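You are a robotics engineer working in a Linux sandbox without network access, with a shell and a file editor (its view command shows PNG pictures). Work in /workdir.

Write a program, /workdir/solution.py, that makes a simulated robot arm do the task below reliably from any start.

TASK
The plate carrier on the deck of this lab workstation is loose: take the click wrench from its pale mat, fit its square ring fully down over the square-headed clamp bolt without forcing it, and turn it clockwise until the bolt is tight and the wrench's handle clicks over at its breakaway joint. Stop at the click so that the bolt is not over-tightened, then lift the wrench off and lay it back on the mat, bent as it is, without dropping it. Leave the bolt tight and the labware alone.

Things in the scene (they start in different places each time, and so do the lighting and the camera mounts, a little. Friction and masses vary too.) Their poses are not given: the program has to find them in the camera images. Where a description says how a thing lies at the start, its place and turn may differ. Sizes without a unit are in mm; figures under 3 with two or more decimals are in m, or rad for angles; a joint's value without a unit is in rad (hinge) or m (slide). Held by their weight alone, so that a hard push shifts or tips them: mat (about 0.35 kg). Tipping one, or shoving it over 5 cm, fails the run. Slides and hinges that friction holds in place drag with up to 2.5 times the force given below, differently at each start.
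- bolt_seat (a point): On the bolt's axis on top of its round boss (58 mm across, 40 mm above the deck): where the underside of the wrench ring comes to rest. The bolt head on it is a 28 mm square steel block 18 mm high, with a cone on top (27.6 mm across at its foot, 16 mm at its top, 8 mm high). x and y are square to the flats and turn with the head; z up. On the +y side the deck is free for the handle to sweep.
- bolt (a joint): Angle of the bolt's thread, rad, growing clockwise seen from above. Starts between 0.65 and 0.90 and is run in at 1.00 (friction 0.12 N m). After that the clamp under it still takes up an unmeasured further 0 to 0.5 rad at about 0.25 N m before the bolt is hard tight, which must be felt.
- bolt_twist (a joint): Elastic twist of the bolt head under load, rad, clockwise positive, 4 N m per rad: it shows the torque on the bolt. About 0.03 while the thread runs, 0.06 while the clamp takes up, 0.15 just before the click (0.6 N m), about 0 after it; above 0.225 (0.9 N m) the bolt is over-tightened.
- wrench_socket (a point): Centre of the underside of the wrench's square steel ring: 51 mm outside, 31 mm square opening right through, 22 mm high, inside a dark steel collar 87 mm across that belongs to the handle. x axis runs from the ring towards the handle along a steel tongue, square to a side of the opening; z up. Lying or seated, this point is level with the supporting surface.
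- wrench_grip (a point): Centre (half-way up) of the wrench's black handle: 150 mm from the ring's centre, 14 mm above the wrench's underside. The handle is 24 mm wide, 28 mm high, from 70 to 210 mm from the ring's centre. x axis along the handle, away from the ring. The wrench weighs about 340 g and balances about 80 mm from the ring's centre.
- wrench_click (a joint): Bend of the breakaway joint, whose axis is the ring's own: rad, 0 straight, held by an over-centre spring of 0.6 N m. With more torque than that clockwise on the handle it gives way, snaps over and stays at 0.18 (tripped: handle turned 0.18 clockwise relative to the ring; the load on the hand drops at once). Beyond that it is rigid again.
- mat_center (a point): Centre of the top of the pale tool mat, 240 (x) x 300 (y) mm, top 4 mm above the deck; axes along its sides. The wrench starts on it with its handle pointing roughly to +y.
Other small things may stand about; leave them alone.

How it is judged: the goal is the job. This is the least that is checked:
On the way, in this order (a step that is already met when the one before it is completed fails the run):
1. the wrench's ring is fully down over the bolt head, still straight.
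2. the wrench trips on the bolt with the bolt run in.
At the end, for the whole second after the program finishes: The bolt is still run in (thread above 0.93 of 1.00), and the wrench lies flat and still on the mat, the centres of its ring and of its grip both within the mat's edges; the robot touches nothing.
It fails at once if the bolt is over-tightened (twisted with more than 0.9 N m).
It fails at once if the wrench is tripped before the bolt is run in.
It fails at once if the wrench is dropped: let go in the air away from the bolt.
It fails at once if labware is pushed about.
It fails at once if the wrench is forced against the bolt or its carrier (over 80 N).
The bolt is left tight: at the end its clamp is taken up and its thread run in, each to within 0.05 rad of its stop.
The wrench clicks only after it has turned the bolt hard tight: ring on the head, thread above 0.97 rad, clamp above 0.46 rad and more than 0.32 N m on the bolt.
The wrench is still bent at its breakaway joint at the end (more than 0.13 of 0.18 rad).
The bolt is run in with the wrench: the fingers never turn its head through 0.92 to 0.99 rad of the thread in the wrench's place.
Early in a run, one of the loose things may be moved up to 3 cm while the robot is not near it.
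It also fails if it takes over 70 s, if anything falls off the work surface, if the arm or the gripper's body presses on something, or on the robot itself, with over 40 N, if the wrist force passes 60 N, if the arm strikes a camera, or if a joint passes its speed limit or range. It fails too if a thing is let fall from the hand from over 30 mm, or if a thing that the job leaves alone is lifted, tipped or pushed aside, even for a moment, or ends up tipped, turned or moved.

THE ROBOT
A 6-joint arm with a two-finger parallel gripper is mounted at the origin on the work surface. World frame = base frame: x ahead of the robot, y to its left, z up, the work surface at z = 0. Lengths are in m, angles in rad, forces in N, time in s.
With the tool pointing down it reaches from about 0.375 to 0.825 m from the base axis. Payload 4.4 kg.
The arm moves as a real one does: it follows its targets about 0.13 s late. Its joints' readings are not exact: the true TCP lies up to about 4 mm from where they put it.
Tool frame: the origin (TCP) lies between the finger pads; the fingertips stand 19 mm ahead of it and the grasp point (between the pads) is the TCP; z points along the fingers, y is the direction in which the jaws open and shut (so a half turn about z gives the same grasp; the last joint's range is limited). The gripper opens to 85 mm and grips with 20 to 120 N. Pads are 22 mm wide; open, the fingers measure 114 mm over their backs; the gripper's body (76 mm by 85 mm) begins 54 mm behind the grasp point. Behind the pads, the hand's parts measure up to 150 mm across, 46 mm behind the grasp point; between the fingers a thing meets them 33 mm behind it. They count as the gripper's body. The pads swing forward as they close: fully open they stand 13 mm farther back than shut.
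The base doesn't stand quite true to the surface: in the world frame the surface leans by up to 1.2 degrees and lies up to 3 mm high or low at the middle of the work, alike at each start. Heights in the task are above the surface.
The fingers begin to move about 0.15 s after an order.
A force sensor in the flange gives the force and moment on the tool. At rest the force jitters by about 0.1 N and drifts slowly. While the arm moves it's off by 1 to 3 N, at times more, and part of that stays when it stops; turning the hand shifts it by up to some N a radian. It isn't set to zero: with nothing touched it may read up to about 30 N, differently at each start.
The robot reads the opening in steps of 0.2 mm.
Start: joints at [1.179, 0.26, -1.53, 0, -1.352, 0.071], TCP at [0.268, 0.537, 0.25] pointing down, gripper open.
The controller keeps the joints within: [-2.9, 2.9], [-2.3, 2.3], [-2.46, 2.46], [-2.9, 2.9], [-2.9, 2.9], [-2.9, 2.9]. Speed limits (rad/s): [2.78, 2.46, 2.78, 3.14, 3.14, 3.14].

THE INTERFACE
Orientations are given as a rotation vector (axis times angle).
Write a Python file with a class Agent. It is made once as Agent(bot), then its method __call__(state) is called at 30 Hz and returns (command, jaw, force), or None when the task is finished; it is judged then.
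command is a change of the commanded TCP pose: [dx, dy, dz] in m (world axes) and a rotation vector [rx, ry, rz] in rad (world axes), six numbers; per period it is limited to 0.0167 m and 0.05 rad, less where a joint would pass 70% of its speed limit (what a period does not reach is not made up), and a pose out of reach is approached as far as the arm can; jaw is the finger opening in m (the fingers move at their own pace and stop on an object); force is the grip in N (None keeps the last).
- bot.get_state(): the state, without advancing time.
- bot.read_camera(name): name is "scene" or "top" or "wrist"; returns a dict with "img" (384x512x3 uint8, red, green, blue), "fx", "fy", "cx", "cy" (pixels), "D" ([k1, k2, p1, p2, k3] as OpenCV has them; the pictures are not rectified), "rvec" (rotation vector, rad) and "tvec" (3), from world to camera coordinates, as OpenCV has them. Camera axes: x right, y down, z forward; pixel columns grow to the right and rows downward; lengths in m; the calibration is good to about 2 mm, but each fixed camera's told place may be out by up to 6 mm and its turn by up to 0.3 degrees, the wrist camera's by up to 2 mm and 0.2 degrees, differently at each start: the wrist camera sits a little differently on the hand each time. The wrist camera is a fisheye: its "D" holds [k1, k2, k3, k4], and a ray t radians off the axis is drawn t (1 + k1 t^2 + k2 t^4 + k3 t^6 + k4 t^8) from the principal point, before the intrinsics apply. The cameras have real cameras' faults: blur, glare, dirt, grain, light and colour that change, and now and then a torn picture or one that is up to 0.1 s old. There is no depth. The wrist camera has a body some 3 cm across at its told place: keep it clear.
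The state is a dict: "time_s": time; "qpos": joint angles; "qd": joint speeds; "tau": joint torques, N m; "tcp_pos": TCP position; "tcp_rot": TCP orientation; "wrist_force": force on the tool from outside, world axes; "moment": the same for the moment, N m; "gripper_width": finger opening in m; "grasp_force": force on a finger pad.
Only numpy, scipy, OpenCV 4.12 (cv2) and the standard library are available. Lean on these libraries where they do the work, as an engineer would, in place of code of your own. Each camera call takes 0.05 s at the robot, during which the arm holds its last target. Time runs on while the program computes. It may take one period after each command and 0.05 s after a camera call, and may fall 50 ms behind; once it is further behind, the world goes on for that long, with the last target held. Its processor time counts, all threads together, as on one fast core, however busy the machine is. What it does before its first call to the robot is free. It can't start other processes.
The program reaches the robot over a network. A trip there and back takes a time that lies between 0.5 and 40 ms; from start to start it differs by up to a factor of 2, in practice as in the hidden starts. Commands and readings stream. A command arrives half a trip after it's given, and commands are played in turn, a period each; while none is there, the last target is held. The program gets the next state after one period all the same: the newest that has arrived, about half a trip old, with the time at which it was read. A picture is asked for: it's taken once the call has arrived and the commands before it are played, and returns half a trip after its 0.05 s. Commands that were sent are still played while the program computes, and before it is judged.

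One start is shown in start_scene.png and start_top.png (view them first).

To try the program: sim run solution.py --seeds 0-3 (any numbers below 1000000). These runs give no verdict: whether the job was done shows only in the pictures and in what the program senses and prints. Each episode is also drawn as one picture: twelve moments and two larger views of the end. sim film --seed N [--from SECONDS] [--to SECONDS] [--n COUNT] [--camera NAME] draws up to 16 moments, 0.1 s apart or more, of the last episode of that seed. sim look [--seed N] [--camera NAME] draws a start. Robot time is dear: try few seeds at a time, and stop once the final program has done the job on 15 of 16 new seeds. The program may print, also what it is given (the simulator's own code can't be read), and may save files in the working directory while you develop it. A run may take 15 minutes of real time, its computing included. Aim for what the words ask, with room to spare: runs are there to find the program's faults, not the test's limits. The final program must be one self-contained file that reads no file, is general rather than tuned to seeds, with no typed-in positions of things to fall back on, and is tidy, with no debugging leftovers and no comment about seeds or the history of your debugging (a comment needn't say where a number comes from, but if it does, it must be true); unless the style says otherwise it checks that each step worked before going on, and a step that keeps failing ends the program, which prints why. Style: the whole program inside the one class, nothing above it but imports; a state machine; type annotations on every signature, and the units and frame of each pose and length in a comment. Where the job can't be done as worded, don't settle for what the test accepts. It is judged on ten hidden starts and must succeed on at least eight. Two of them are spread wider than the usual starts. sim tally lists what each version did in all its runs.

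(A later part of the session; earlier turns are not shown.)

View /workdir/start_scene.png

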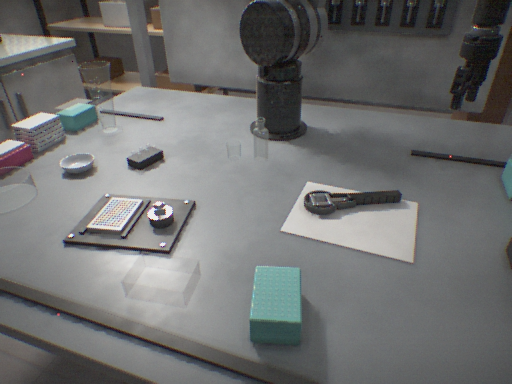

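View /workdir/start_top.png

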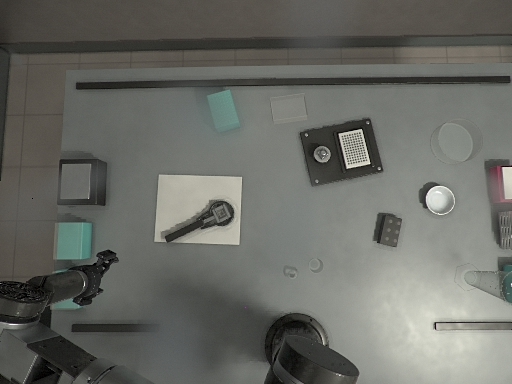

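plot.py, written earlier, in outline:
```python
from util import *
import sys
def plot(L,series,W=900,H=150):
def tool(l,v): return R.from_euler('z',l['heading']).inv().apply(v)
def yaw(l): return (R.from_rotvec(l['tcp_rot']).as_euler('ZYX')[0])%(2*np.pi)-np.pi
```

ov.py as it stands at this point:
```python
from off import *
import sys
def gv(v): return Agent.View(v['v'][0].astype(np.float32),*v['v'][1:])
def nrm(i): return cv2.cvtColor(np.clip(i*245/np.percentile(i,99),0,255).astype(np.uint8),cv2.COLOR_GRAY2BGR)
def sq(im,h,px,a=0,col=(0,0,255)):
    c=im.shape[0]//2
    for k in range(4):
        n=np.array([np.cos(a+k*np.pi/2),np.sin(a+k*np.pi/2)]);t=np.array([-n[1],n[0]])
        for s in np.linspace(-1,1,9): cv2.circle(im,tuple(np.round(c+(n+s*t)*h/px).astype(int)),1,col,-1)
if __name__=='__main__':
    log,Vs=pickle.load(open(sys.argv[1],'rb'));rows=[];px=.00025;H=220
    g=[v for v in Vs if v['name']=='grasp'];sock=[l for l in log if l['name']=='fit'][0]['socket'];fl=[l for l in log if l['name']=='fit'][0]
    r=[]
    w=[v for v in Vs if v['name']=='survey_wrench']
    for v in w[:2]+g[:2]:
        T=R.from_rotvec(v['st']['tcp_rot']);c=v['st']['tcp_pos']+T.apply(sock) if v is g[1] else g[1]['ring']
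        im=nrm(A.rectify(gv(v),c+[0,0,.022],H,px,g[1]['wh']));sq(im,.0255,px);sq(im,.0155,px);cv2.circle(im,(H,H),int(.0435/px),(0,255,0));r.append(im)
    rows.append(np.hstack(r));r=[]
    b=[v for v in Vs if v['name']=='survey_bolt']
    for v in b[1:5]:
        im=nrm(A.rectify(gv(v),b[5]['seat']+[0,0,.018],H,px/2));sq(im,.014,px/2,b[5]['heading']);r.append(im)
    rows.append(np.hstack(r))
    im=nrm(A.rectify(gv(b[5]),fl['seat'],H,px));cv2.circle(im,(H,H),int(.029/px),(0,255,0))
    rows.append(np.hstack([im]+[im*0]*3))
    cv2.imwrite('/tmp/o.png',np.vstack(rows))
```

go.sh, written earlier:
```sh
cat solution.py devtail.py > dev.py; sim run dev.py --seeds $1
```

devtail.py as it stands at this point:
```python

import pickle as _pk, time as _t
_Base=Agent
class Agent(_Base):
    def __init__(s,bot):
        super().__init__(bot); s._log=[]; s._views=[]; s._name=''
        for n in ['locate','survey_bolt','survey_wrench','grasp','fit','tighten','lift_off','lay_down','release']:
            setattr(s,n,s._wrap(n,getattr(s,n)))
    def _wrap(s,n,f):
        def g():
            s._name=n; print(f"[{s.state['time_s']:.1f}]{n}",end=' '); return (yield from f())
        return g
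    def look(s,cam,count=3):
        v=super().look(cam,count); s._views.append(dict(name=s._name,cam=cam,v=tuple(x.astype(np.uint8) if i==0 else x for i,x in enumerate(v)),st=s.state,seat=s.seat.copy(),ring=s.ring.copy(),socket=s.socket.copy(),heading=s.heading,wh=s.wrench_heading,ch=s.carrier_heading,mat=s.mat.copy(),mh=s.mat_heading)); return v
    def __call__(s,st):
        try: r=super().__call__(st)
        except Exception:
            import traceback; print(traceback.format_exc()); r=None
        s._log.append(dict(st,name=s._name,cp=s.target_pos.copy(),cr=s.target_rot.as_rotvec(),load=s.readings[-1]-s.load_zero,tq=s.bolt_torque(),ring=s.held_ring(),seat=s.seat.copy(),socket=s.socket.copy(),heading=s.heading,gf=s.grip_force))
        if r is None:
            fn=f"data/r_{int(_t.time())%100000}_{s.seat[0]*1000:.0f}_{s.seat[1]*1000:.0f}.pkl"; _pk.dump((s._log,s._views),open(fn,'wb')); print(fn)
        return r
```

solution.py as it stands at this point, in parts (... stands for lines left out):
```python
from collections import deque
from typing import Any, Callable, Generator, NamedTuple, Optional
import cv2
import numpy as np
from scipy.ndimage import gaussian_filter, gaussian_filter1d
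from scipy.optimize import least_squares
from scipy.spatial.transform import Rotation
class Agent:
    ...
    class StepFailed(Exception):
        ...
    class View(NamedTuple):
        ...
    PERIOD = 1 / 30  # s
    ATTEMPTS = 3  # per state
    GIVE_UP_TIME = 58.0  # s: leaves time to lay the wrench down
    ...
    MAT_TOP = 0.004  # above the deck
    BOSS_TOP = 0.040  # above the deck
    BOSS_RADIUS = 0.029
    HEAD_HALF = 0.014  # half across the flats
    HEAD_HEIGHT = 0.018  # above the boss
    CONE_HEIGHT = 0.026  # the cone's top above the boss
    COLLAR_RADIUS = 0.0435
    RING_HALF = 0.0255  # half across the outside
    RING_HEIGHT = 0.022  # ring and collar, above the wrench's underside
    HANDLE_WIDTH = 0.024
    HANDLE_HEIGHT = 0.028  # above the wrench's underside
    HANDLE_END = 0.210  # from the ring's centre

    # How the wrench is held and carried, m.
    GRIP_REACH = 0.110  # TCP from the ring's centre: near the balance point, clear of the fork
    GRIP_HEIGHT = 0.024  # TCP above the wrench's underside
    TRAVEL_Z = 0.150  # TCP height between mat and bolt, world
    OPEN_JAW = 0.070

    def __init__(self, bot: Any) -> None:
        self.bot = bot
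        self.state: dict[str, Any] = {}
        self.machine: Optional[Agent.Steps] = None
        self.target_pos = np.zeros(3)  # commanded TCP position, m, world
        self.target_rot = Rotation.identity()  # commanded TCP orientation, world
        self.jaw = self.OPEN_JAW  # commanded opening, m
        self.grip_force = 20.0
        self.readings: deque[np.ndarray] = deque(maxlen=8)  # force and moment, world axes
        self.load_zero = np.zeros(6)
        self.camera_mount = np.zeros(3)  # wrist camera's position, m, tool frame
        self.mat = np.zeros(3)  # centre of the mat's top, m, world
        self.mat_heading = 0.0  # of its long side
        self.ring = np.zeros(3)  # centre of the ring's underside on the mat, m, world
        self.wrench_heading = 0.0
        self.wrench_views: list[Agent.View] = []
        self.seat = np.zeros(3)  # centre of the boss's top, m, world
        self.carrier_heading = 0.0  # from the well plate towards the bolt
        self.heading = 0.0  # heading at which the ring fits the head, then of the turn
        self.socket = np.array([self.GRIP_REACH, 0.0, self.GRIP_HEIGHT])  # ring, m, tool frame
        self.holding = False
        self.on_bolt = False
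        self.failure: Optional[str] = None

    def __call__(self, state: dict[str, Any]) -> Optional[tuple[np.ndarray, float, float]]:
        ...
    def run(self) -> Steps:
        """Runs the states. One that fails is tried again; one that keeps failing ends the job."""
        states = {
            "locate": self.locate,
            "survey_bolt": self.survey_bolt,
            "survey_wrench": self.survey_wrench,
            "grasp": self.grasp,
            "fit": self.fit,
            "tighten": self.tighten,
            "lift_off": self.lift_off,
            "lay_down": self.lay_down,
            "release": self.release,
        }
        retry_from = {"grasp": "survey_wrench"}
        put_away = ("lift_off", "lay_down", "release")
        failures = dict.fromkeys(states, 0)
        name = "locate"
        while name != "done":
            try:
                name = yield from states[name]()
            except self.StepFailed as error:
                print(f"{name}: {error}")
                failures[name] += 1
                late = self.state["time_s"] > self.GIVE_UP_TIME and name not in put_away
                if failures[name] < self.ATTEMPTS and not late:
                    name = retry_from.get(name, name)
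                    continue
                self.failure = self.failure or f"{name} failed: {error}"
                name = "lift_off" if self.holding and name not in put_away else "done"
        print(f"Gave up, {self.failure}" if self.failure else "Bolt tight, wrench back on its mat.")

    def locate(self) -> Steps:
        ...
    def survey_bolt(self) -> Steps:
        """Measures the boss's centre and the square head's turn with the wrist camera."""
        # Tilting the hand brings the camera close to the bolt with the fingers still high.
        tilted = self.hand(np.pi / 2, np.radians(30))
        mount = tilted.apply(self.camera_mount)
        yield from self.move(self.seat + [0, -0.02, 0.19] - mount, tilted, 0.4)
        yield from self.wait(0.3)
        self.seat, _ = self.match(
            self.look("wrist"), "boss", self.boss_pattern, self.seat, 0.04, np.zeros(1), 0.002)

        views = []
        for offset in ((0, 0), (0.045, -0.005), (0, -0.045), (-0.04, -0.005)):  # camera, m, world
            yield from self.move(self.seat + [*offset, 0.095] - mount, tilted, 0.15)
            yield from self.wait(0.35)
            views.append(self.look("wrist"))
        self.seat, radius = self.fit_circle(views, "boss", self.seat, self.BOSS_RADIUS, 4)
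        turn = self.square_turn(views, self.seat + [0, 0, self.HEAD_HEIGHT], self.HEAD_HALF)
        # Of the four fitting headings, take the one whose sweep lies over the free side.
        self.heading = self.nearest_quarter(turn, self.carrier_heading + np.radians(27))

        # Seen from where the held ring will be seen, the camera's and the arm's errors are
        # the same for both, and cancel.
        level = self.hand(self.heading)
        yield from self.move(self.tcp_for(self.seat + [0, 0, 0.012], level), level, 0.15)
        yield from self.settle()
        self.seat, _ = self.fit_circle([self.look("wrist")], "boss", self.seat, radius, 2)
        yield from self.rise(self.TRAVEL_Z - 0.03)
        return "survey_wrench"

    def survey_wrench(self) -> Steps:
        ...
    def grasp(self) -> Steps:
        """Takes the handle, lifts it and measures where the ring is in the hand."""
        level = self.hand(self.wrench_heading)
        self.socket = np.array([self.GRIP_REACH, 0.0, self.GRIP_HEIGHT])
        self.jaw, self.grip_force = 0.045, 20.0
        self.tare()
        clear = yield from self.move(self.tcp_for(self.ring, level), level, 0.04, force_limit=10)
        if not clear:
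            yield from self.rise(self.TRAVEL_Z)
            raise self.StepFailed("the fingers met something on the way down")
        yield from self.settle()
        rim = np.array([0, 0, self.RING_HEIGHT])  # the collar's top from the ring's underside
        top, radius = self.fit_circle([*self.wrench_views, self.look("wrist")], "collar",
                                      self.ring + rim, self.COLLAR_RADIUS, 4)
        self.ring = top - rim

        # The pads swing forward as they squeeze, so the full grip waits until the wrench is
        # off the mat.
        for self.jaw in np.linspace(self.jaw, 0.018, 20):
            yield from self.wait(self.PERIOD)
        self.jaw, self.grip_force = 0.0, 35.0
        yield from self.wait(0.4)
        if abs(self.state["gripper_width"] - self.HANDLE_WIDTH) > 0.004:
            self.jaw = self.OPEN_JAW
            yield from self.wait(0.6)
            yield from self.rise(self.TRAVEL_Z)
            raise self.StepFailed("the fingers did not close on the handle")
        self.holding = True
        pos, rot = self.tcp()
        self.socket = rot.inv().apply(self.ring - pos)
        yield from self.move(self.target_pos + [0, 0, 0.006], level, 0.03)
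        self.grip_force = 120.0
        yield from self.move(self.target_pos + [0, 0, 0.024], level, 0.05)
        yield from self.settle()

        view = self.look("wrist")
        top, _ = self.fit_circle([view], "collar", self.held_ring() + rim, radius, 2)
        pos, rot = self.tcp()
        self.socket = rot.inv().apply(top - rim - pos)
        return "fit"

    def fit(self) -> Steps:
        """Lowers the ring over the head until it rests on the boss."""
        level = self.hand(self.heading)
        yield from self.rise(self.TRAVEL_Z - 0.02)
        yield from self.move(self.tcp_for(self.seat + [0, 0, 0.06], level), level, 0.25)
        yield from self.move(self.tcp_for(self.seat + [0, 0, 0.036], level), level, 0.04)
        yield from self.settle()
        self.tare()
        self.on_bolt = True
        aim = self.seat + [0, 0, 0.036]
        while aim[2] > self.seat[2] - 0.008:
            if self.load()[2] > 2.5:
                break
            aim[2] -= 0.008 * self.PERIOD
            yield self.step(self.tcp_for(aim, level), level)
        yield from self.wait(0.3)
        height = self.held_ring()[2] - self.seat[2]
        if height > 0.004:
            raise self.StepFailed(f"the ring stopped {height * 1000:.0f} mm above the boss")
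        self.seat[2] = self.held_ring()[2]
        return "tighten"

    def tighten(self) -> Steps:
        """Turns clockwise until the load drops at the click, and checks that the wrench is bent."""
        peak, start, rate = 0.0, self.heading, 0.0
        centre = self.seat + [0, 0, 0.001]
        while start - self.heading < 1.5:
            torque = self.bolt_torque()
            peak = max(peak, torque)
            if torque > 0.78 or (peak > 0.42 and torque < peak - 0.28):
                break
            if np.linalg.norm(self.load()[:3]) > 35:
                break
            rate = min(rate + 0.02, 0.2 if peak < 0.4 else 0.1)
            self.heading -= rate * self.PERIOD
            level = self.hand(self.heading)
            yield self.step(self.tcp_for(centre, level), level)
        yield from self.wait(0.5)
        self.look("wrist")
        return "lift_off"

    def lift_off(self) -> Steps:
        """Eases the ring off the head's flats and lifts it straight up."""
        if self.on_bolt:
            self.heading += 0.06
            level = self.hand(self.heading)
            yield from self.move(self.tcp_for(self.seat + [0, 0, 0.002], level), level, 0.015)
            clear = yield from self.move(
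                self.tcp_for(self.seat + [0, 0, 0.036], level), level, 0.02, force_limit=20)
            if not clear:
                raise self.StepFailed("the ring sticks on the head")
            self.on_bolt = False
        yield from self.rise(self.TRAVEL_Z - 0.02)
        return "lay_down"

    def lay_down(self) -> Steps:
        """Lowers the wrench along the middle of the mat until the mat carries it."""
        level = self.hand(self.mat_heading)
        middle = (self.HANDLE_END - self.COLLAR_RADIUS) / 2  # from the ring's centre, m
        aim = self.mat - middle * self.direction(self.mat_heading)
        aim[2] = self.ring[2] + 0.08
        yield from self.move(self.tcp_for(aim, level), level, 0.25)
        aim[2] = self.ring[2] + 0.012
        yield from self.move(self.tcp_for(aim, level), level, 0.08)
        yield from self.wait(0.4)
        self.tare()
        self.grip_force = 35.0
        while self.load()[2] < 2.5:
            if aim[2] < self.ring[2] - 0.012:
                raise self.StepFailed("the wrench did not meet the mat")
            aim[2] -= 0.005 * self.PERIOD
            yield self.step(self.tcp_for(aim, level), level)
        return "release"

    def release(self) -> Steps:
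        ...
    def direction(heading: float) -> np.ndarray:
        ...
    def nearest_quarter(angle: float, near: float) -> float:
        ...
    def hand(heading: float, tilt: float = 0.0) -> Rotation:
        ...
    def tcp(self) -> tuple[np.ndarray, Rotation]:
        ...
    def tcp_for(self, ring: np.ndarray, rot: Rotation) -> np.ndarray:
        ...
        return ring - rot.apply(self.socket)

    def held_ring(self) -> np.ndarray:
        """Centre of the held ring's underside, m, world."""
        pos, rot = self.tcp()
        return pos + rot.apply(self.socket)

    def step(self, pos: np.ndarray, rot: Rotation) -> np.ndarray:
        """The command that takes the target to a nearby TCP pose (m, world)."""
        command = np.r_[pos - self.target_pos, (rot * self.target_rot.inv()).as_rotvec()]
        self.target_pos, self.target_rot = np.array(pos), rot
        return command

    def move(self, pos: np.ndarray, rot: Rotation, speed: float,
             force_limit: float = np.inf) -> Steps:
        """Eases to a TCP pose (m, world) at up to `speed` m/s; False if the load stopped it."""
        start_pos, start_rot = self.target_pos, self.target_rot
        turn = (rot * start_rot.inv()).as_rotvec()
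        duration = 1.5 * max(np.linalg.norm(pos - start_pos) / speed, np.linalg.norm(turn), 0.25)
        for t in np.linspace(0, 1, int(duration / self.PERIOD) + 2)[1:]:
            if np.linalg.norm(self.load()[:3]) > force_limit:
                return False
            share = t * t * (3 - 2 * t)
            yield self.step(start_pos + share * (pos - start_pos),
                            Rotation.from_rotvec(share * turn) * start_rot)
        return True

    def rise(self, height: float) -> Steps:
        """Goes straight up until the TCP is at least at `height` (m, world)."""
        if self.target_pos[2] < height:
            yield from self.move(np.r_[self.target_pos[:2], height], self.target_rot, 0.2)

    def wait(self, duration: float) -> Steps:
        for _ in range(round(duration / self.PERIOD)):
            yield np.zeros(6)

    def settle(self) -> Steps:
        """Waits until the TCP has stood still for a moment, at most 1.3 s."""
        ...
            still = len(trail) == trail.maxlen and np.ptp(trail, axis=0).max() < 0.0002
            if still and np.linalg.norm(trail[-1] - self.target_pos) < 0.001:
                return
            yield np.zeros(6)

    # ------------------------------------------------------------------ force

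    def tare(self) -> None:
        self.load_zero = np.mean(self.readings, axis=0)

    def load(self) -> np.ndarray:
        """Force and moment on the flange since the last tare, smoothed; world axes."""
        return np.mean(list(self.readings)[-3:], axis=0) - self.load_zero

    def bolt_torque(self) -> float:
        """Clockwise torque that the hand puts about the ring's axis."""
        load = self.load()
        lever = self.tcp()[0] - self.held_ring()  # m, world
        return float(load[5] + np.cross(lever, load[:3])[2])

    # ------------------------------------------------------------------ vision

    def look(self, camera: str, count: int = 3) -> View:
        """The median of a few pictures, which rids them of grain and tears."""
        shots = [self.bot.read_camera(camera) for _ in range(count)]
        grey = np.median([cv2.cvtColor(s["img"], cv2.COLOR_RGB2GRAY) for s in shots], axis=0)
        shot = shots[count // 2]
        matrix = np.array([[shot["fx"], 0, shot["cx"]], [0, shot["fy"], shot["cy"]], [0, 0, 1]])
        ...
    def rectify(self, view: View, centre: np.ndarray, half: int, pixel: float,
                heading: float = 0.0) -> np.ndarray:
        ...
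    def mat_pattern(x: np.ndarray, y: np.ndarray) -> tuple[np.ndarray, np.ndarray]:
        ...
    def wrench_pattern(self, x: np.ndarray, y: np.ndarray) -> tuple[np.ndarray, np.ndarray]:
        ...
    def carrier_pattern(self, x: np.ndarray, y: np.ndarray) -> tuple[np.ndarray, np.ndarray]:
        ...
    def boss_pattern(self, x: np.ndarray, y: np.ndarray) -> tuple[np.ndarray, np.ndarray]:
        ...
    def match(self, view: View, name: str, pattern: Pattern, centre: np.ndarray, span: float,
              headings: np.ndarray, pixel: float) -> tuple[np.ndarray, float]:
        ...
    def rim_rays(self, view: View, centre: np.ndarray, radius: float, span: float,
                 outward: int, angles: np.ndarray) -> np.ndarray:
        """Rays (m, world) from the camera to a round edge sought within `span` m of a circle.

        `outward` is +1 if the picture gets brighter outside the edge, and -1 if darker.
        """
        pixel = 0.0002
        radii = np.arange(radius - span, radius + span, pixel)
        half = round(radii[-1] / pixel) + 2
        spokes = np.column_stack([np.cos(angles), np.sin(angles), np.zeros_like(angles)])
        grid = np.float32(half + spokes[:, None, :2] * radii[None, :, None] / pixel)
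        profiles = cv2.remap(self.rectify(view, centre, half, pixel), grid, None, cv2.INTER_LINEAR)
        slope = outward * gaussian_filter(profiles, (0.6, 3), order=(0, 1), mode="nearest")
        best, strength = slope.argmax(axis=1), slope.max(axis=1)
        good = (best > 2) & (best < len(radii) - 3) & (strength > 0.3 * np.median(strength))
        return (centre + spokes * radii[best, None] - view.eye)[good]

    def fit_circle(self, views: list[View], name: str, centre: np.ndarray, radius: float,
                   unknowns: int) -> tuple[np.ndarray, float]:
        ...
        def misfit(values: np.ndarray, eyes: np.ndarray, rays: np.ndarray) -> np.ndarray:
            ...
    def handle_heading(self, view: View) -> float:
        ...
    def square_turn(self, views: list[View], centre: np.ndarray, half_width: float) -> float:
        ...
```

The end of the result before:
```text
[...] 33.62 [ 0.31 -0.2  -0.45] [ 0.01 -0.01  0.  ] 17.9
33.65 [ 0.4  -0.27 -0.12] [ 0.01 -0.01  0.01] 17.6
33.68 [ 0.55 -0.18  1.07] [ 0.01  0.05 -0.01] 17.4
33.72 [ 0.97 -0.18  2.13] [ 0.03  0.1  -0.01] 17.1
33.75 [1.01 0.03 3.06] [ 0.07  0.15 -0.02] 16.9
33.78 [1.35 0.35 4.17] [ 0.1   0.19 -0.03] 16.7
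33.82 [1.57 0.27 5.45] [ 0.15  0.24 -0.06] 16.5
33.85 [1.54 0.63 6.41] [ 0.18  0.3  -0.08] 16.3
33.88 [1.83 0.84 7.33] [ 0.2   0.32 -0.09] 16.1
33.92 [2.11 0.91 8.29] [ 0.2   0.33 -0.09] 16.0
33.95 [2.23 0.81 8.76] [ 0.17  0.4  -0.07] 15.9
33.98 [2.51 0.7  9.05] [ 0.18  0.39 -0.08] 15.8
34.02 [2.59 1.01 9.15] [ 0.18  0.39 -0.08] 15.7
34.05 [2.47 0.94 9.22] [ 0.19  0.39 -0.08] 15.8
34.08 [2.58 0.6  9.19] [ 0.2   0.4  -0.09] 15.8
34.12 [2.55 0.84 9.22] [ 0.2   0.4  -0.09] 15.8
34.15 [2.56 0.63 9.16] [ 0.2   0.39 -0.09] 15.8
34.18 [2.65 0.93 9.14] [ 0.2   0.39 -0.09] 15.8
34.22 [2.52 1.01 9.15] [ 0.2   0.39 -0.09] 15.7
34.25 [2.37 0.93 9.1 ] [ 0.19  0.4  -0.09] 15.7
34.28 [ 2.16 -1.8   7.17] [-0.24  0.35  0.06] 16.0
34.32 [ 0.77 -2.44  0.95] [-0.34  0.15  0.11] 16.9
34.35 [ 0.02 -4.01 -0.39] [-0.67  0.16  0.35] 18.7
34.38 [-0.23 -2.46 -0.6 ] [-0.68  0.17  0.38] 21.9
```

```bash
cd /workdir; cat > ed.py <<'E'
s=open('solution.py').read()
def rep(a,b):
    global s
    assert s.count(a)==1,(s.count(a),a)
    s=s.replace(a,b)
def between(a,b,new):
    global s
    i=s.index(a);j=s.index(b,i);s=s[:i]+new+s[j:]
def save(): open('solution.py','w').write(s)
E
python3 - <<'E'
from ed import *
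between('''        self.holding = True
''','''    def lay_down''','''        self.holding = True
        top, _ = self.fit_circle([self.look("wrist")], "collar", top, radius, 2)
        pos, rot = self.tcp()
        self.socket = rot.inv().apply(top - rim - pos)
        yield from self.move(self.target_pos + [0, 0, 0.008], level, 0.03)
        self.grip_force = 120.0
        yield from self.rise(self.TRAVEL_Z - 0.03)
        return "fit"

    def fit(self) -> Steps:
        """Lowers the ring over the head, feeling its way, until it rests on the boss."""
        if self.on_bolt:
            yield from self.withdraw()
        level = self.hand(self.heading)
        aim = self.seat + [0, 0, self.CONE_HEIGHT + 0.008]  # the ring's target, m, world
        if np.linalg.norm(self.held_ring() - aim) > 0.02:
            yield from self.move(self.tcp_for(aim + [0, 0, 0.025], level), level, 0.25)
        yield from self.move(self.tcp_for(aim, level), level, 0.04)
        yield from self.settle()
        self.tare()
        self.on_bolt = True
        heading, caught = self.heading, 0.0  # caught: time spent resting on the head, s
        while True:
            force = self.load()[:3]
            height = self.held_ring()[2] - self.seat[2]
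            if force[2] > 4 and height < 0.004:
                break
            if caught > 6 or height < -0.008 or np.linalg.norm(force) > 25:
                raise self.StepFailed(f"the ring stopped {height * 1000:.0f} mm above the boss")
            velocity = np.zeros(3)  # m/s, world
            if force[2] > 2.5:
                # Slide the side that is caught off the head; if that fails, try turning too.
                caught += self.PERIOD
                velocity[:2] = 0.002 * np.clip(self.pressure_point() / 0.012, -1, 1)
                velocity[2] = 0.0005 * max(force[2] - 8, 0)
                heading = self.heading + 0.035 * max(caught - 1.5, 0) * np.sin(3 * (caught - 1.5))
            else:
                velocity[:2] = 0.0004 * (force[:2] - np.clip(force[:2], -1, 1))
                velocity[2] = -0.008
            aim += velocity * self.PERIOD
            level = self.hand(heading)
            yield self.step(self.tcp_for(aim, level), level)
        self.heading = heading
        return "tighten"

    def tighten(self) -> Steps:
        """Turns clockwise until the load drops at the click, and checks that the wrench is bent."""
        peak, start, rate = 0.0, self.heading, 0.0
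        aim = self.aimed_ring()
        while start - self.heading < 1.5:
            load, torque = self.load(), self.bolt_torque()
            peak = max(peak, torque)
            if torque > 0.78 or (peak > 0.42 and torque < peak - 0.28):
                break
            if np.linalg.norm(load[:3]) > 35:
                break
            rate = min(rate + 0.02, 0.2 if peak < 0.4 else 0.1)
            self.heading -= rate * self.PERIOD
            # Give way along the handle, and keep the ring resting lightly on the boss.
            along = self.direction(self.heading)
            aim += 0.0002 * self.PERIOD * (load[:3] @ along) * along
            aim[2] += 0.0003 * self.PERIOD * (load[2] - 3)
            level = self.hand(self.heading)
            yield self.step(self.tcp_for(aim, level), level)
        yield from self.wait(0.5)
        self.look("wrist")
        aim = self.aimed_ring()
        self.heading += 0.06
        level = self.hand(self.heading)
        yield from self.move(self.tcp_for(aim, level), level, 0.015)
        return "lift_off"

    def lift_off(self) -> Steps:
        """Lifts the wrench clear of the bolt."""
        if self.on_bolt:
            yield from self.withdraw()
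        yield from self.rise(self.TRAVEL_Z - 0.03)
        return "lay_down"

''')
rep('''    def wait(self''','''    def withdraw(self) -> Steps:
        """Draws the ring up off the head, giving way sideways, and pausing if it binds."""
        aim, deadline = self.aimed_ring(), self.state["time_s"] + 5
        while self.held_ring()[2] < self.seat[2] + self.CONE_HEIGHT + 0.004:
            if self.state["time_s"] > deadline:
                raise self.StepFailed("the ring sticks on the head")
            force = self.load()[:3]
            aim[:2] += 0.0004 * self.PERIOD * (force[:2] - np.clip(force[:2], -1, 1))
            aim[2] += 0.02 * self.PERIOD * np.clip(1 + force[2] / 10, 0, 1)
            yield self.step(self.tcp_for(aim, self.target_rot), self.target_rot)
        self.on_bolt = False

    def wait(self''')
rep('''    def step(self''','''    def aimed_ring(self) -> np.ndarray:
        """Where the commanded pose puts the held ring's underside, m, world."""
        return self.target_pos + self.target_rot.apply(self.socket)

    def step(self''')
rep('''    # ------------------------------------------------------------------ vision
''','''    def pressure_point(self) -> np.ndarray:
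        """Where the ring's underside is pressed: (x, y) from its centre, m, world axes."""
        load = self.load()
        sensor = self.tcp()[0] + [0, 0, self.SENSOR_HEIGHT]  # m, world
        moment = load[3:] + np.cross(sensor - self.held_ring(), load[:3])
        return np.array([-moment[1], moment[0]]) / load[2]

    # ------------------------------------------------------------------ vision
''')
rep('''    OPEN_JAW = 0.070
''','''    OPEN_JAW = 0.070
    SENSOR_HEIGHT = 0.160  # force sensor behind the TCP
''')
rep('''        profiles = cv2.remap(self.rectify(view, centre, half, pixel), grid, None, cv2.INTER_LINEAR)
''','''        # Undoing most of the camera's gamma keeps blur from pushing the edge to its dark side.
        image = np.maximum(self.rectify(view, centre, half, pixel), 0) ** 1.7
        profiles = cv2.remap(image, grid, None, cv2.INTER_LINEAR)
''')
save()
E
sh go.sh 0-1
```

```text
seed 0: ran (47.39 s, 0.55 s of it while the program computed)
  peaks (forces smoothed over 0.04 s; joint_speed as a share of its limit): {'wrist_N': 27.39, 'joint_speed': 0.39}
  printed:
    [0.0]locate [0.1]survey_bolt [12.5]survey_wrench [16.3]grasp [20.9]fit [29.1]tighten [34.9]lift_off [37.4]lay_down [43.8]release Bolt tight, wrench back on its mat.
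    data/r_21657_591_-159.pkl
seed 1: ran (49.54 s, 0.53 s of it while the program computed)
  peaks (forces smoothed over 0.04 s; joint_speed as a share of its limit): {'wrist_N': 21.2, 'joint_speed': 0.26}
  printed:
    [0.0]locate [0.1]survey_bolt [12.6]survey_wrench [17.4]grasp [21.9]fit [30.3]tighten [37.6]lift_off [39.9]lay_down [45.9]release Bolt tight, wrench back on its mat.
    data/r_21662_457_-48.pkl
seed 0 drawn, picture: /workdir/pics/film_10_0.png
seed 1 drawn, picture: /workdir/pics/film_10_1.png
2 run
```

```bash
cd /workdir; python3 plot.py data/r_21657* data/r_21662*
```

View /tmp/p.png

View /workdir/pics/film_10_1.png

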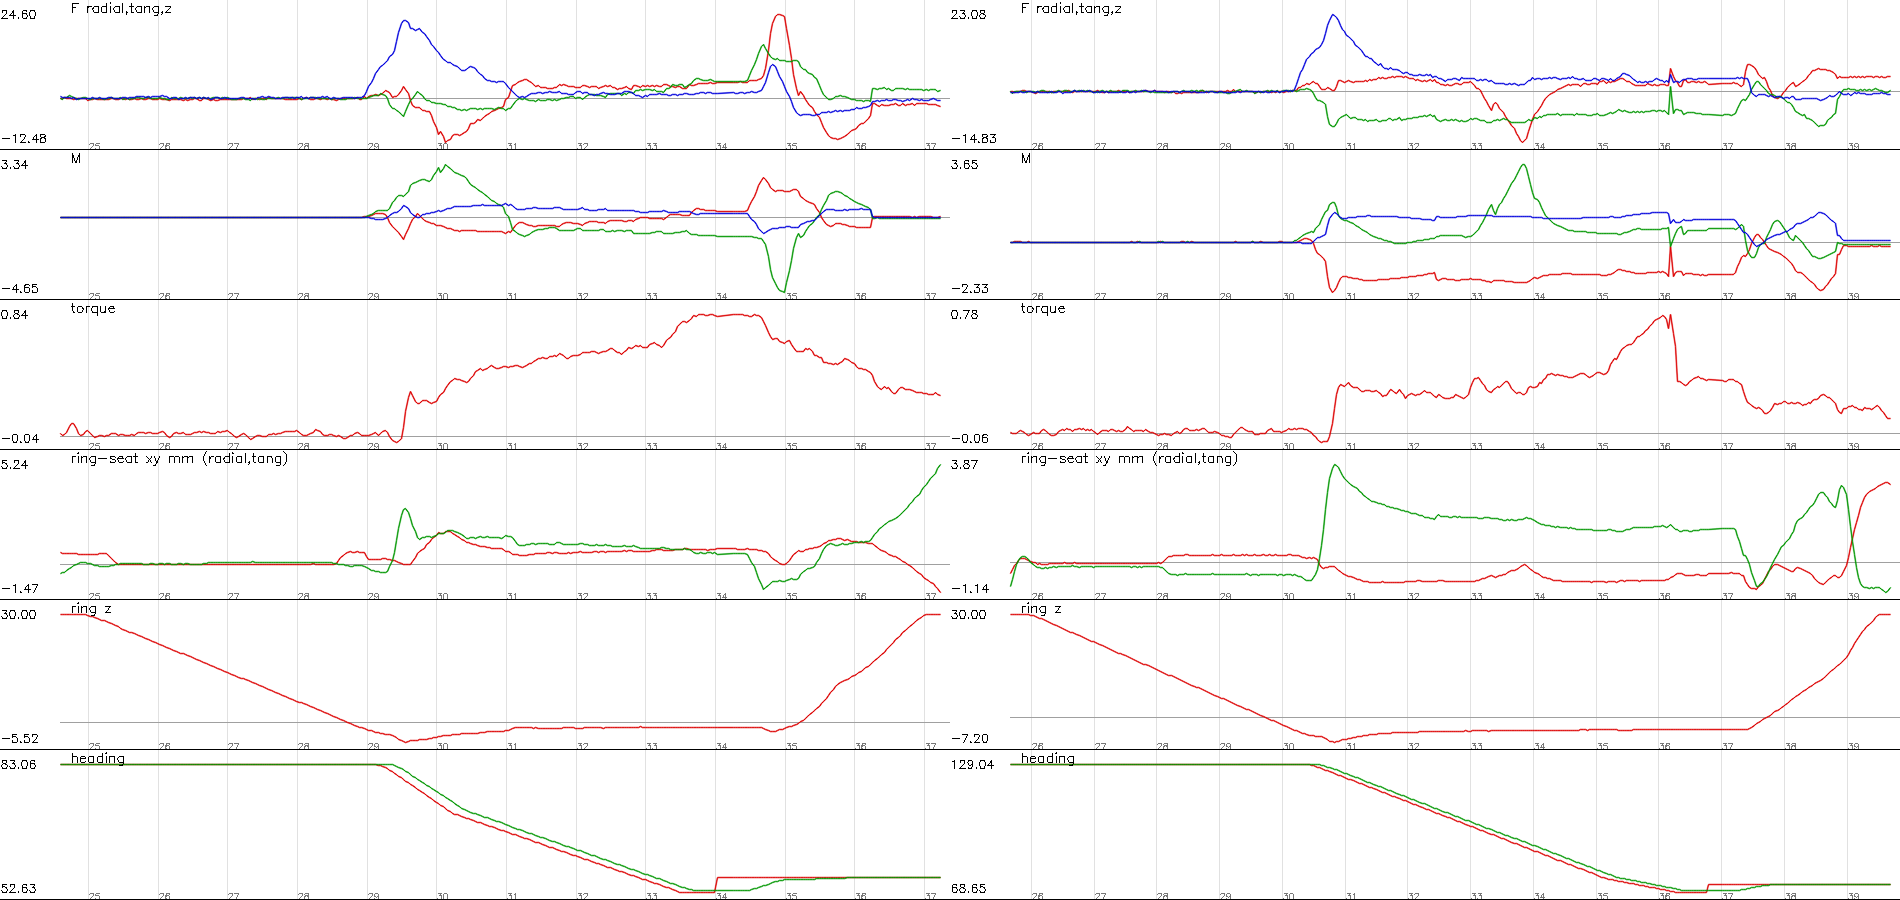

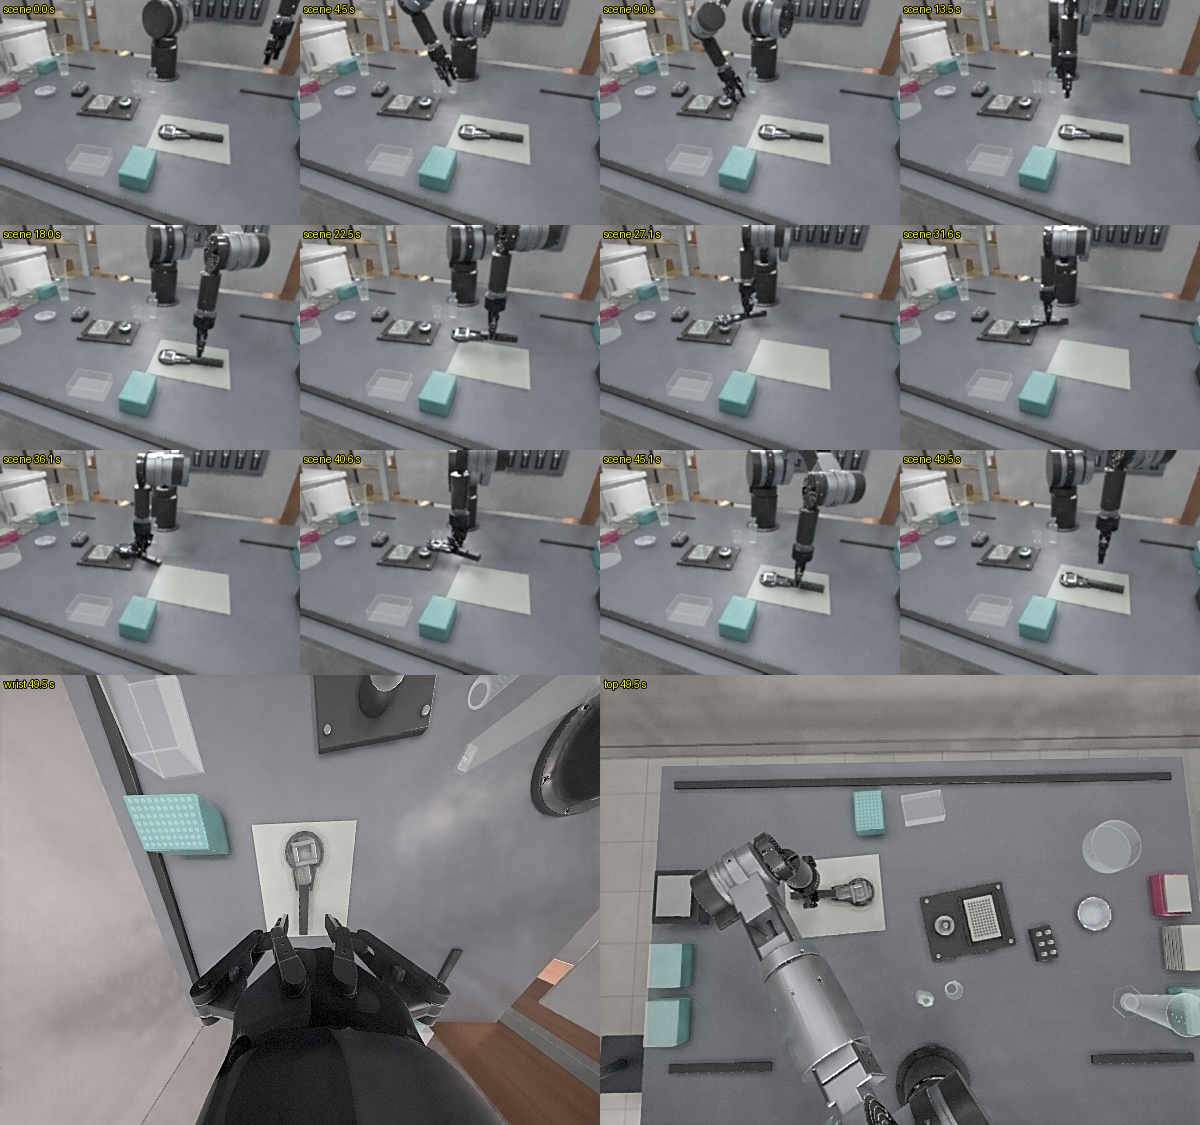

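```bash
cd /workdir; cat > bias.py <<'E'
from plot import *
np.set_printoptions(suppress=True,precision=2,linewidth=200)
ims=[]
for f in sys.argv[1:]:
    log,V=pickle.load(open(f,'rb'))
    Rm=R.from_rotvec([l['tcp_rot'] for l in log]).as_matrix();W=np.array([np.r_[l['wrist_force'],l['moment']] for l in log]);nm=np.array([l['name'] for l in log]);t=np.array([l['time_s'] for l in log])
    up=Rm[:,2,2]<-.999;qd=np.array([abs(l['qd']).max() for l in log])
    for i in range(4,len(log)-8,1):
        pass
    last=-9
    for i in range(4,len(log)-8):
        if qd[i-4:i+5].max()<.03 and t[i]-last>1.5 and log[i]['name']!='tighten':
            last=t[i];w=W[i-4:i+5].mean(0);print(round(t[i],1),nm[i][:12].ljust(12),round(np.degrees(yaw(log[i]))),'world',w,'tool',Rm[i].T@w[:3],Rm[i].T@w[3:],log[i]['qpos'][[0,5]],up[i])
    print()
E
python3 bias.py data/r_21657* data/r_21662*
```

```text
0.8 survey_bolt  -117 world [  5.35  10.26 -17.2    0.23  -0.31  -0.11] tool [11.58  0.21 17.18] [-0.17  0.35  0.11] [1.18 0.07] True
5.0 survey_bolt  90 world [  5.72  -1.61 -20.65  -0.7    0.02  -0.1 ] tool [11.7  -5.74 17.09] [0.03 0.7  0.1 ] [-0.3   1.11] False
6.6 survey_bolt  90 world [  5.89  -1.93 -20.22  -0.69   0.01  -0.11] tool [11.76 -5.93 16.54] [0.04 0.69 0.1 ] [-0.29  1.04] False
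8.7 survey_bolt  90 world [  6.04  -1.86 -20.58  -0.69   0.02  -0.1 ] tool [11.86 -5.97 16.95] [0.04 0.7  0.1 ] [-0.36  1.  ] False
11.3 survey_bolt  83 world [  4.64  -3.15 -17.51  -0.04   0.    -0.01] tool [ 2.57 -5.05 17.49] [0.   0.04 0.01] [-0.01  1.68] True
14.2 survey_wrenc 114 world [  8.52  -1.88 -17.29  -0.09  -0.12  -0.03] tool [ 5.17 -7.   17.3 ] [0.07 0.12 0.03] [0.49 1.65] True
16.2 survey_wrenc 114 world [  8.47  -1.95 -17.08  -0.09  -0.12  -0.03] tool [ 5.2  -6.97 17.08] [0.08 0.13 0.03] [0.58 1.73] True
18.1 grasp        113 world [  8.46  -1.78 -17.03  -0.08  -0.12  -0.03] tool [ 4.95 -7.07 17.04] [0.08 0.13 0.03] [0.57 1.74] True
19.7 grasp        113 world [ 6.59 -2.26  0.63 -0.1   0.14  0.08] tool [ 4.68 -5.17 -0.63] [-0.17  0.03 -0.08] [0.57 1.74] True
24.1 fit          83 world [  5.18  -3.23 -20.79   0.09  -0.03  -0.01] tool [ 2.56 -5.54 20.79] [ 0.02 -0.09  0.01] [-0.01  1.68] True
25.6 fit          83 world [  5.08  -3.25 -20.3    0.08  -0.03  -0.01] tool [ 2.59 -5.44 20.3 ] [ 0.02 -0.09  0.01] [-0.01  1.68] True
27.1 fit          83 world [  5.13  -3.29 -20.56   0.08  -0.03  -0.01] tool [ 2.62 -5.5  20.56] [ 0.02 -0.09  0.01] [-0.01  1.68] True
28.7 fit          83 world [  5.23  -3.24 -20.45   0.09  -0.04  -0.01] tool [ 2.57 -5.59 20.45] [ 0.03 -0.09  0.01] [-0.01  1.68] True
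35.9 lift_off     56 world [ -0.74 -11.53 -24.03  -1.26   0.28   0.47] tool [ 9.94 -5.81 24.04] [ 0.48  1.2  -0.47] [-0.03  2.13] True
41.0 lay_down     95 world [  6.24  -2.73 -20.44   0.06  -0.04  -0.02] tool [ 3.24 -6.   20.44] [ 0.04 -0.06  0.02] [0.51 1.99] True
42.5 lay_down     95 world [  6.53  -3.06 -20.47   0.05  -0.04  -0.02] tool [ 3.61 -6.25 20.47] [ 0.05 -0.05  0.02] [0.51 1.99] True
44.0 release      95 world [ 6.77 -9.63  3.37 -1.28 -0.1  -0.05] tool [10.2  -5.9  -3.35] [-0.02  1.29  0.05] [0.51 1.99] True

0.7 survey_bolt  -117 world [ 1.55 -9.8  -4.39 -0.1   0.04 -0.13] tool [-8.07  5.77  4.4 ] [-0.01 -0.11  0.13] [1.18 0.07] True
5.0 survey_bolt  90 world [-5.58 -6.01 -3.89 -0.37  0.05 -0.04] tool [7.14 5.58 0.37] [-0.03  0.37  0.06] [-0.16  1.19] False
6.5 survey_bolt  90 world [-5.48 -5.92 -3.69 -0.37  0.05 -0.04] tool [6.98 5.46 0.26] [-0.03  0.37  0.06] [-0.15  1.08] False
8.6 survey_bolt  90 world [-5.28 -5.82 -3.84 -0.37  0.06 -0.04] tool [6.95 5.29 0.41] [-0.03  0.37  0.06] [-0.24  1.01] False
11.6 survey_bolt  129 world [-5.42 -6.97 -4.53  0.03  0.06 -0.13] tool [2.   8.61 4.51] [-0.03 -0.06  0.13] [0.21 1.1 ] True
14.5 survey_wrenc 98 world [-5.87 -4.56 -4.66  0.06  0.02 -0.08] tool [3.69 6.43 4.69] [-0.01 -0.06  0.08] [0.53 1.96] True
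16.3 survey_wrenc 98 world [-5.72 -4.55 -4.15  0.05  0.02 -0.08] tool [3.7  6.28 4.18] [-0.01 -0.05  0.08] [0.57 2.  ] True
19.1 grasp        98 world [-5.62 -4.68 -4.24  0.04  0.02 -0.08] tool [3.87 6.2  4.25] [-0.01 -0.05  0.08] [0.57 2.  ] True
20.6 grasp        98 world [-4.67 -3.66  8.    0.23 -0.24 -0.21] tool [ 3.01  5.13 -7.99] [ 0.27 -0.19  0.21] [0.57 2.  ] True
25.1 fit          129 world [-5.48 -6.94 -7.79  0.13  0.14 -0.13] tool [1.94 8.62 7.8 ] [-0.03 -0.19  0.13] [0.21 1.1 ] True
26.6 fit          129 world [-5.76 -7.08 -7.73  0.13  0.14 -0.13] tool [1.87 8.93 7.74] [-0.03 -0.19  0.13] [0.21 1.1 ] True
28.2 fit          129 world [-5.47 -6.96 -7.65  0.13  0.14 -0.13] tool [1.96 8.63 7.65] [-0.03 -0.19  0.13] [0.21 1.1 ] True
29.7 fit          129 world [-5.55 -7.01 -7.67  0.13  0.14 -0.13] tool [1.94 8.73 7.68] [-0.03 -0.19  0.13] [0.21 1.1 ] True
43.0 lay_down     92 world [-5.56 -4.02 -7.68  0.18  0.01 -0.07] tool [3.81 5.69 7.7 ] [-0.01 -0.18  0.07] [0.58 2.11] True
44.6 lay_down     92 world [-5.37 -4.09 -7.74  0.18  0.01 -0.07] tool [3.89 5.5  7.75] [-0.01 -0.18  0.07] [0.58 2.11] True
46.1 release      92 world [-9.07 -4.92 14.79 -0.09  0.66 -0.07] tool [  4.61   9.23 -14.79] [-0.67  0.07  0.07] [0.58 2.11] True
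```

```bash
cd /workdir; python3 - <<'E'
from ed import *
between('''        return "fit"

    def fit''','''        self.on_bolt = True
''','''        return "carry"

    def carry(self) -> Steps:
        """Brings the ring over the bolt, and learns how the load's zero shifts along the turn."""
        above = self.seat + [0, 0, self.CONE_HEIGHT + 0.025]  # the ring's target, m, world
        self.sweep = min(self.carrier_heading - 0.5 - self.heading, -0.4)
        level = self.hand(self.heading + self.sweep)
        yield from self.move(self.tcp_for(above + [0, 0, 0.015], level), level, 0.25)
        yield from self.wait(0.6)
        swept_zero = np.mean(self.readings, axis=0)
        level = self.hand(self.heading)
        yield from self.move(self.tcp_for(above, level), level, 0.25)
        yield from self.wait(0.6)
        self.zero_shift = swept_zero - np.mean(self.readings, axis=0)
        if abs(self.state["gripper_width"] - self.HANDLE_WIDTH) > 0.005:
            raise self.StepFailed("the wrench is not in the hand")
        return "fit"

    def fit(self) -> Steps:
        """Lowers the ring over the head, feeling its way, until it rests on the boss."""
        if self.on_bolt:
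            yield from self.withdraw()
        level = self.hand(self.heading)
        aim = self.seat + [0, 0, self.CONE_HEIGHT + 0.005]  # the ring's target, m, world
        yield from self.move(self.tcp_for(aim, level), level, 0.03)
        yield from self.wait(0.3)
        self.tare()
''')
rep('''            "fit": self.fit,
''','''            "carry": self.carry,
            "fit": self.fit,
''')
rep('''velocity[2] = -0.008
''','''velocity[2] = -0.009 if height > 0.004 else -0.004
''')
rep("if force[2] > 4 and height < 0.004:","if force[2] > 2.5 and height < 0.004:")
between('''    def tighten''','''    def lift_off''','''    def tighten(self) -> Steps:
        """Turns clockwise until the load drops at the click, and checks that the wrench is bent."""
        yield from self.turn(0.0, 0.4)
        peak, rate = 0.0, 0.0  # N m; rad/s, clockwise
        while (torque := self.bolt_torque()) < self.torque_cap:
            peak = max(peak, torque)
            if peak > 0.45 and torque < peak - 0.25:
                break
            if self.tare_heading - self.heading > 1.6 or self.state["qpos"][5] > 2.85:
                raise self.StepFailed("the turn ran out of room without a click")
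            if np.linalg.norm(self.load()[:3]) > 35:
                raise self.StepFailed("the ring binds on the head")
            wanted = np.interp(torque, [0.35, 0.5, 0.65], [0.2, 0.1, 0.06])
            rate = min(rate + 0.15 * self.PERIOD, wanted)
            yield from self.turn(rate, self.PERIOD)
        yield from self.turn(0.0, 0.3)
        if self.bend(self.look("wrist"), self.held_ring(), self.heading) < 0.09:
            if torque >= self.torque_cap:
                self.torque_cap += 0.08
            raise self.StepFailed("the wrench has not clicked yet")
        # Back into the middle of the ring's play, so that it lifts off freely.
        yield from self.turn(-0.04, 0.3)
        yield from self.turn(-0.08, 0.6)
        return "lift_off"

''')
rep('''    def withdraw(self)''','''    def give_way(self) -> np.ndarray:
        """Level velocity (m/s, world) that yields to the sideways force."""
        force = self.load()[:2]
        return np.r_[0.0003 * (force - np.clip(force, -0.5, 0.5)), 0.0]

    def turn(self, rate: float, duration: float) -> Steps:
        """Turns about the ring at `rate` rad/s clockwise, resting it lightly on the boss."""
        for _ in range(round(duration / self.PERIOD)):
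            velocity = self.give_way() + [0, 0, 0.0003 * (self.load()[2] - 2.5)]
            aim = self.aimed_ring() + velocity * self.PERIOD
            self.heading -= rate * self.PERIOD
            level = self.hand(self.heading)
            yield self.step(self.tcp_for(aim, level), level)

    def withdraw(self)''')
rep('''            force = self.load()[:3]
            aim[:2] += 0.0004 * self.PERIOD * (force[:2] - np.clip(force[:2], -1, 1))
            aim[2] += 0.02 * self.PERIOD * np.clip(1 + force[2] / 10, 0, 1)
''','''            climb = 0.02 * np.clip(1 + self.load()[2] / 10, 0, 1)
            aim += (self.give_way() + [0, 0, climb]) * self.PERIOD
''')
rep("velocity[:2] = 0.0004 * (force[:2] - np.clip(force[:2], -1, 1))","velocity = self.give_way()")
between('''    def tare(self)''','''    def bolt_torque''','''    def tare(self) -> None:
        self.load_zero = np.mean(self.readings, axis=0)
        self.tare_heading = self.heading

    def load(self) -> np.ndarray:
        """Force and moment on the flange since the last tare, smoothed; world axes."""
        # Part of the sensor's offset turns with the hand: its level part runs along an arc.
        turned = self.heading - self.tare_heading
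        arc = np.expm1(1j * turned) / np.expm1(1j * self.sweep)
        share = [[arc.real, -arc.imag, 0], [arc.imag, arc.real, 0], [0, 0, turned / self.sweep]]
        shift = (self.zero_shift.reshape(2, 3) @ np.transpose(share)).ravel()
        return np.mean(list(self.readings)[-3:], axis=0) - self.load_zero - shift

''')
rep('''        self.load_zero = np.zeros(6)
''','''        self.load_zero = np.zeros(6)
        self.tare_heading = 0.0  # heading at which `load_zero` holds
        self.sweep = -1.0  # turn of the hand, rad, over which the zero changes by `zero_shift`
        self.zero_shift = np.zeros(6)
        self.torque_cap = 0.72  # stop and look at this torque even if no click was felt
''')
rep("np.radians(27))","np.radians(15))")
rep("np.linalg.norm(turn), 0.25)","np.linalg.norm(turn) / 1.25,\n                             0.25)")
rep("aim[2] -= 0.005 * self.PERIOD","aim[2] -= 0.004 * self.PERIOD")
rep("while self.load()[2] < 2.5:","while self.load()[2] < 2:")
rep("aim[2] = self.ring[2] + 0.012","aim[2] = self.ring[2] + 0.009")
s_=s
import ed
ed.s+='''
    def bend(self, view: View, ring: np.ndarray, heading: float) -> float:
        """The breakaway joint's bend, rad, for a ring at `ring` (m, world) and a handle heading."""
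        turn = self.square_turn([view], ring + [0, 0, self.RING_HEIGHT], self.RING_HALF)
        return self.nearest_quarter(turn, heading) - heading
'''
save()
E
sed -i "s/'grasp','fit'/'grasp','carry','fit'/; s/load=s.readings\[-1\]-s.load_zero/load=s.load()/" devtail.py
cat > bend.py <<'E'
from ov import *
for f in sys.argv[1:]:
    log,Vs=pickle.load(open(f,'rb'));o=[]
    for v in Vs:
        if v['name'] in('grasp','tighten'):
            T=R.from_rotvec(v['st']['tcp_rot']);h=T.as_euler('ZYX')[0]+np.pi
            o.append((v['name'],round(float(A.bend(gv(v),v['st']['tcp_pos']+T.apply(v['socket']),h)),3)))
    print(f,o)
E
python3 bend.py data/r_21657* data/r_21662*
```

```text
data/r_21657_591_-159.pkl [('grasp', 0.013), ('grasp', 0.013), ('tighten', 0.018)]
data/r_21662_457_-48.pkl [('grasp', 0.004), ('grasp', -0.014), ('tighten', 0.17)]
```

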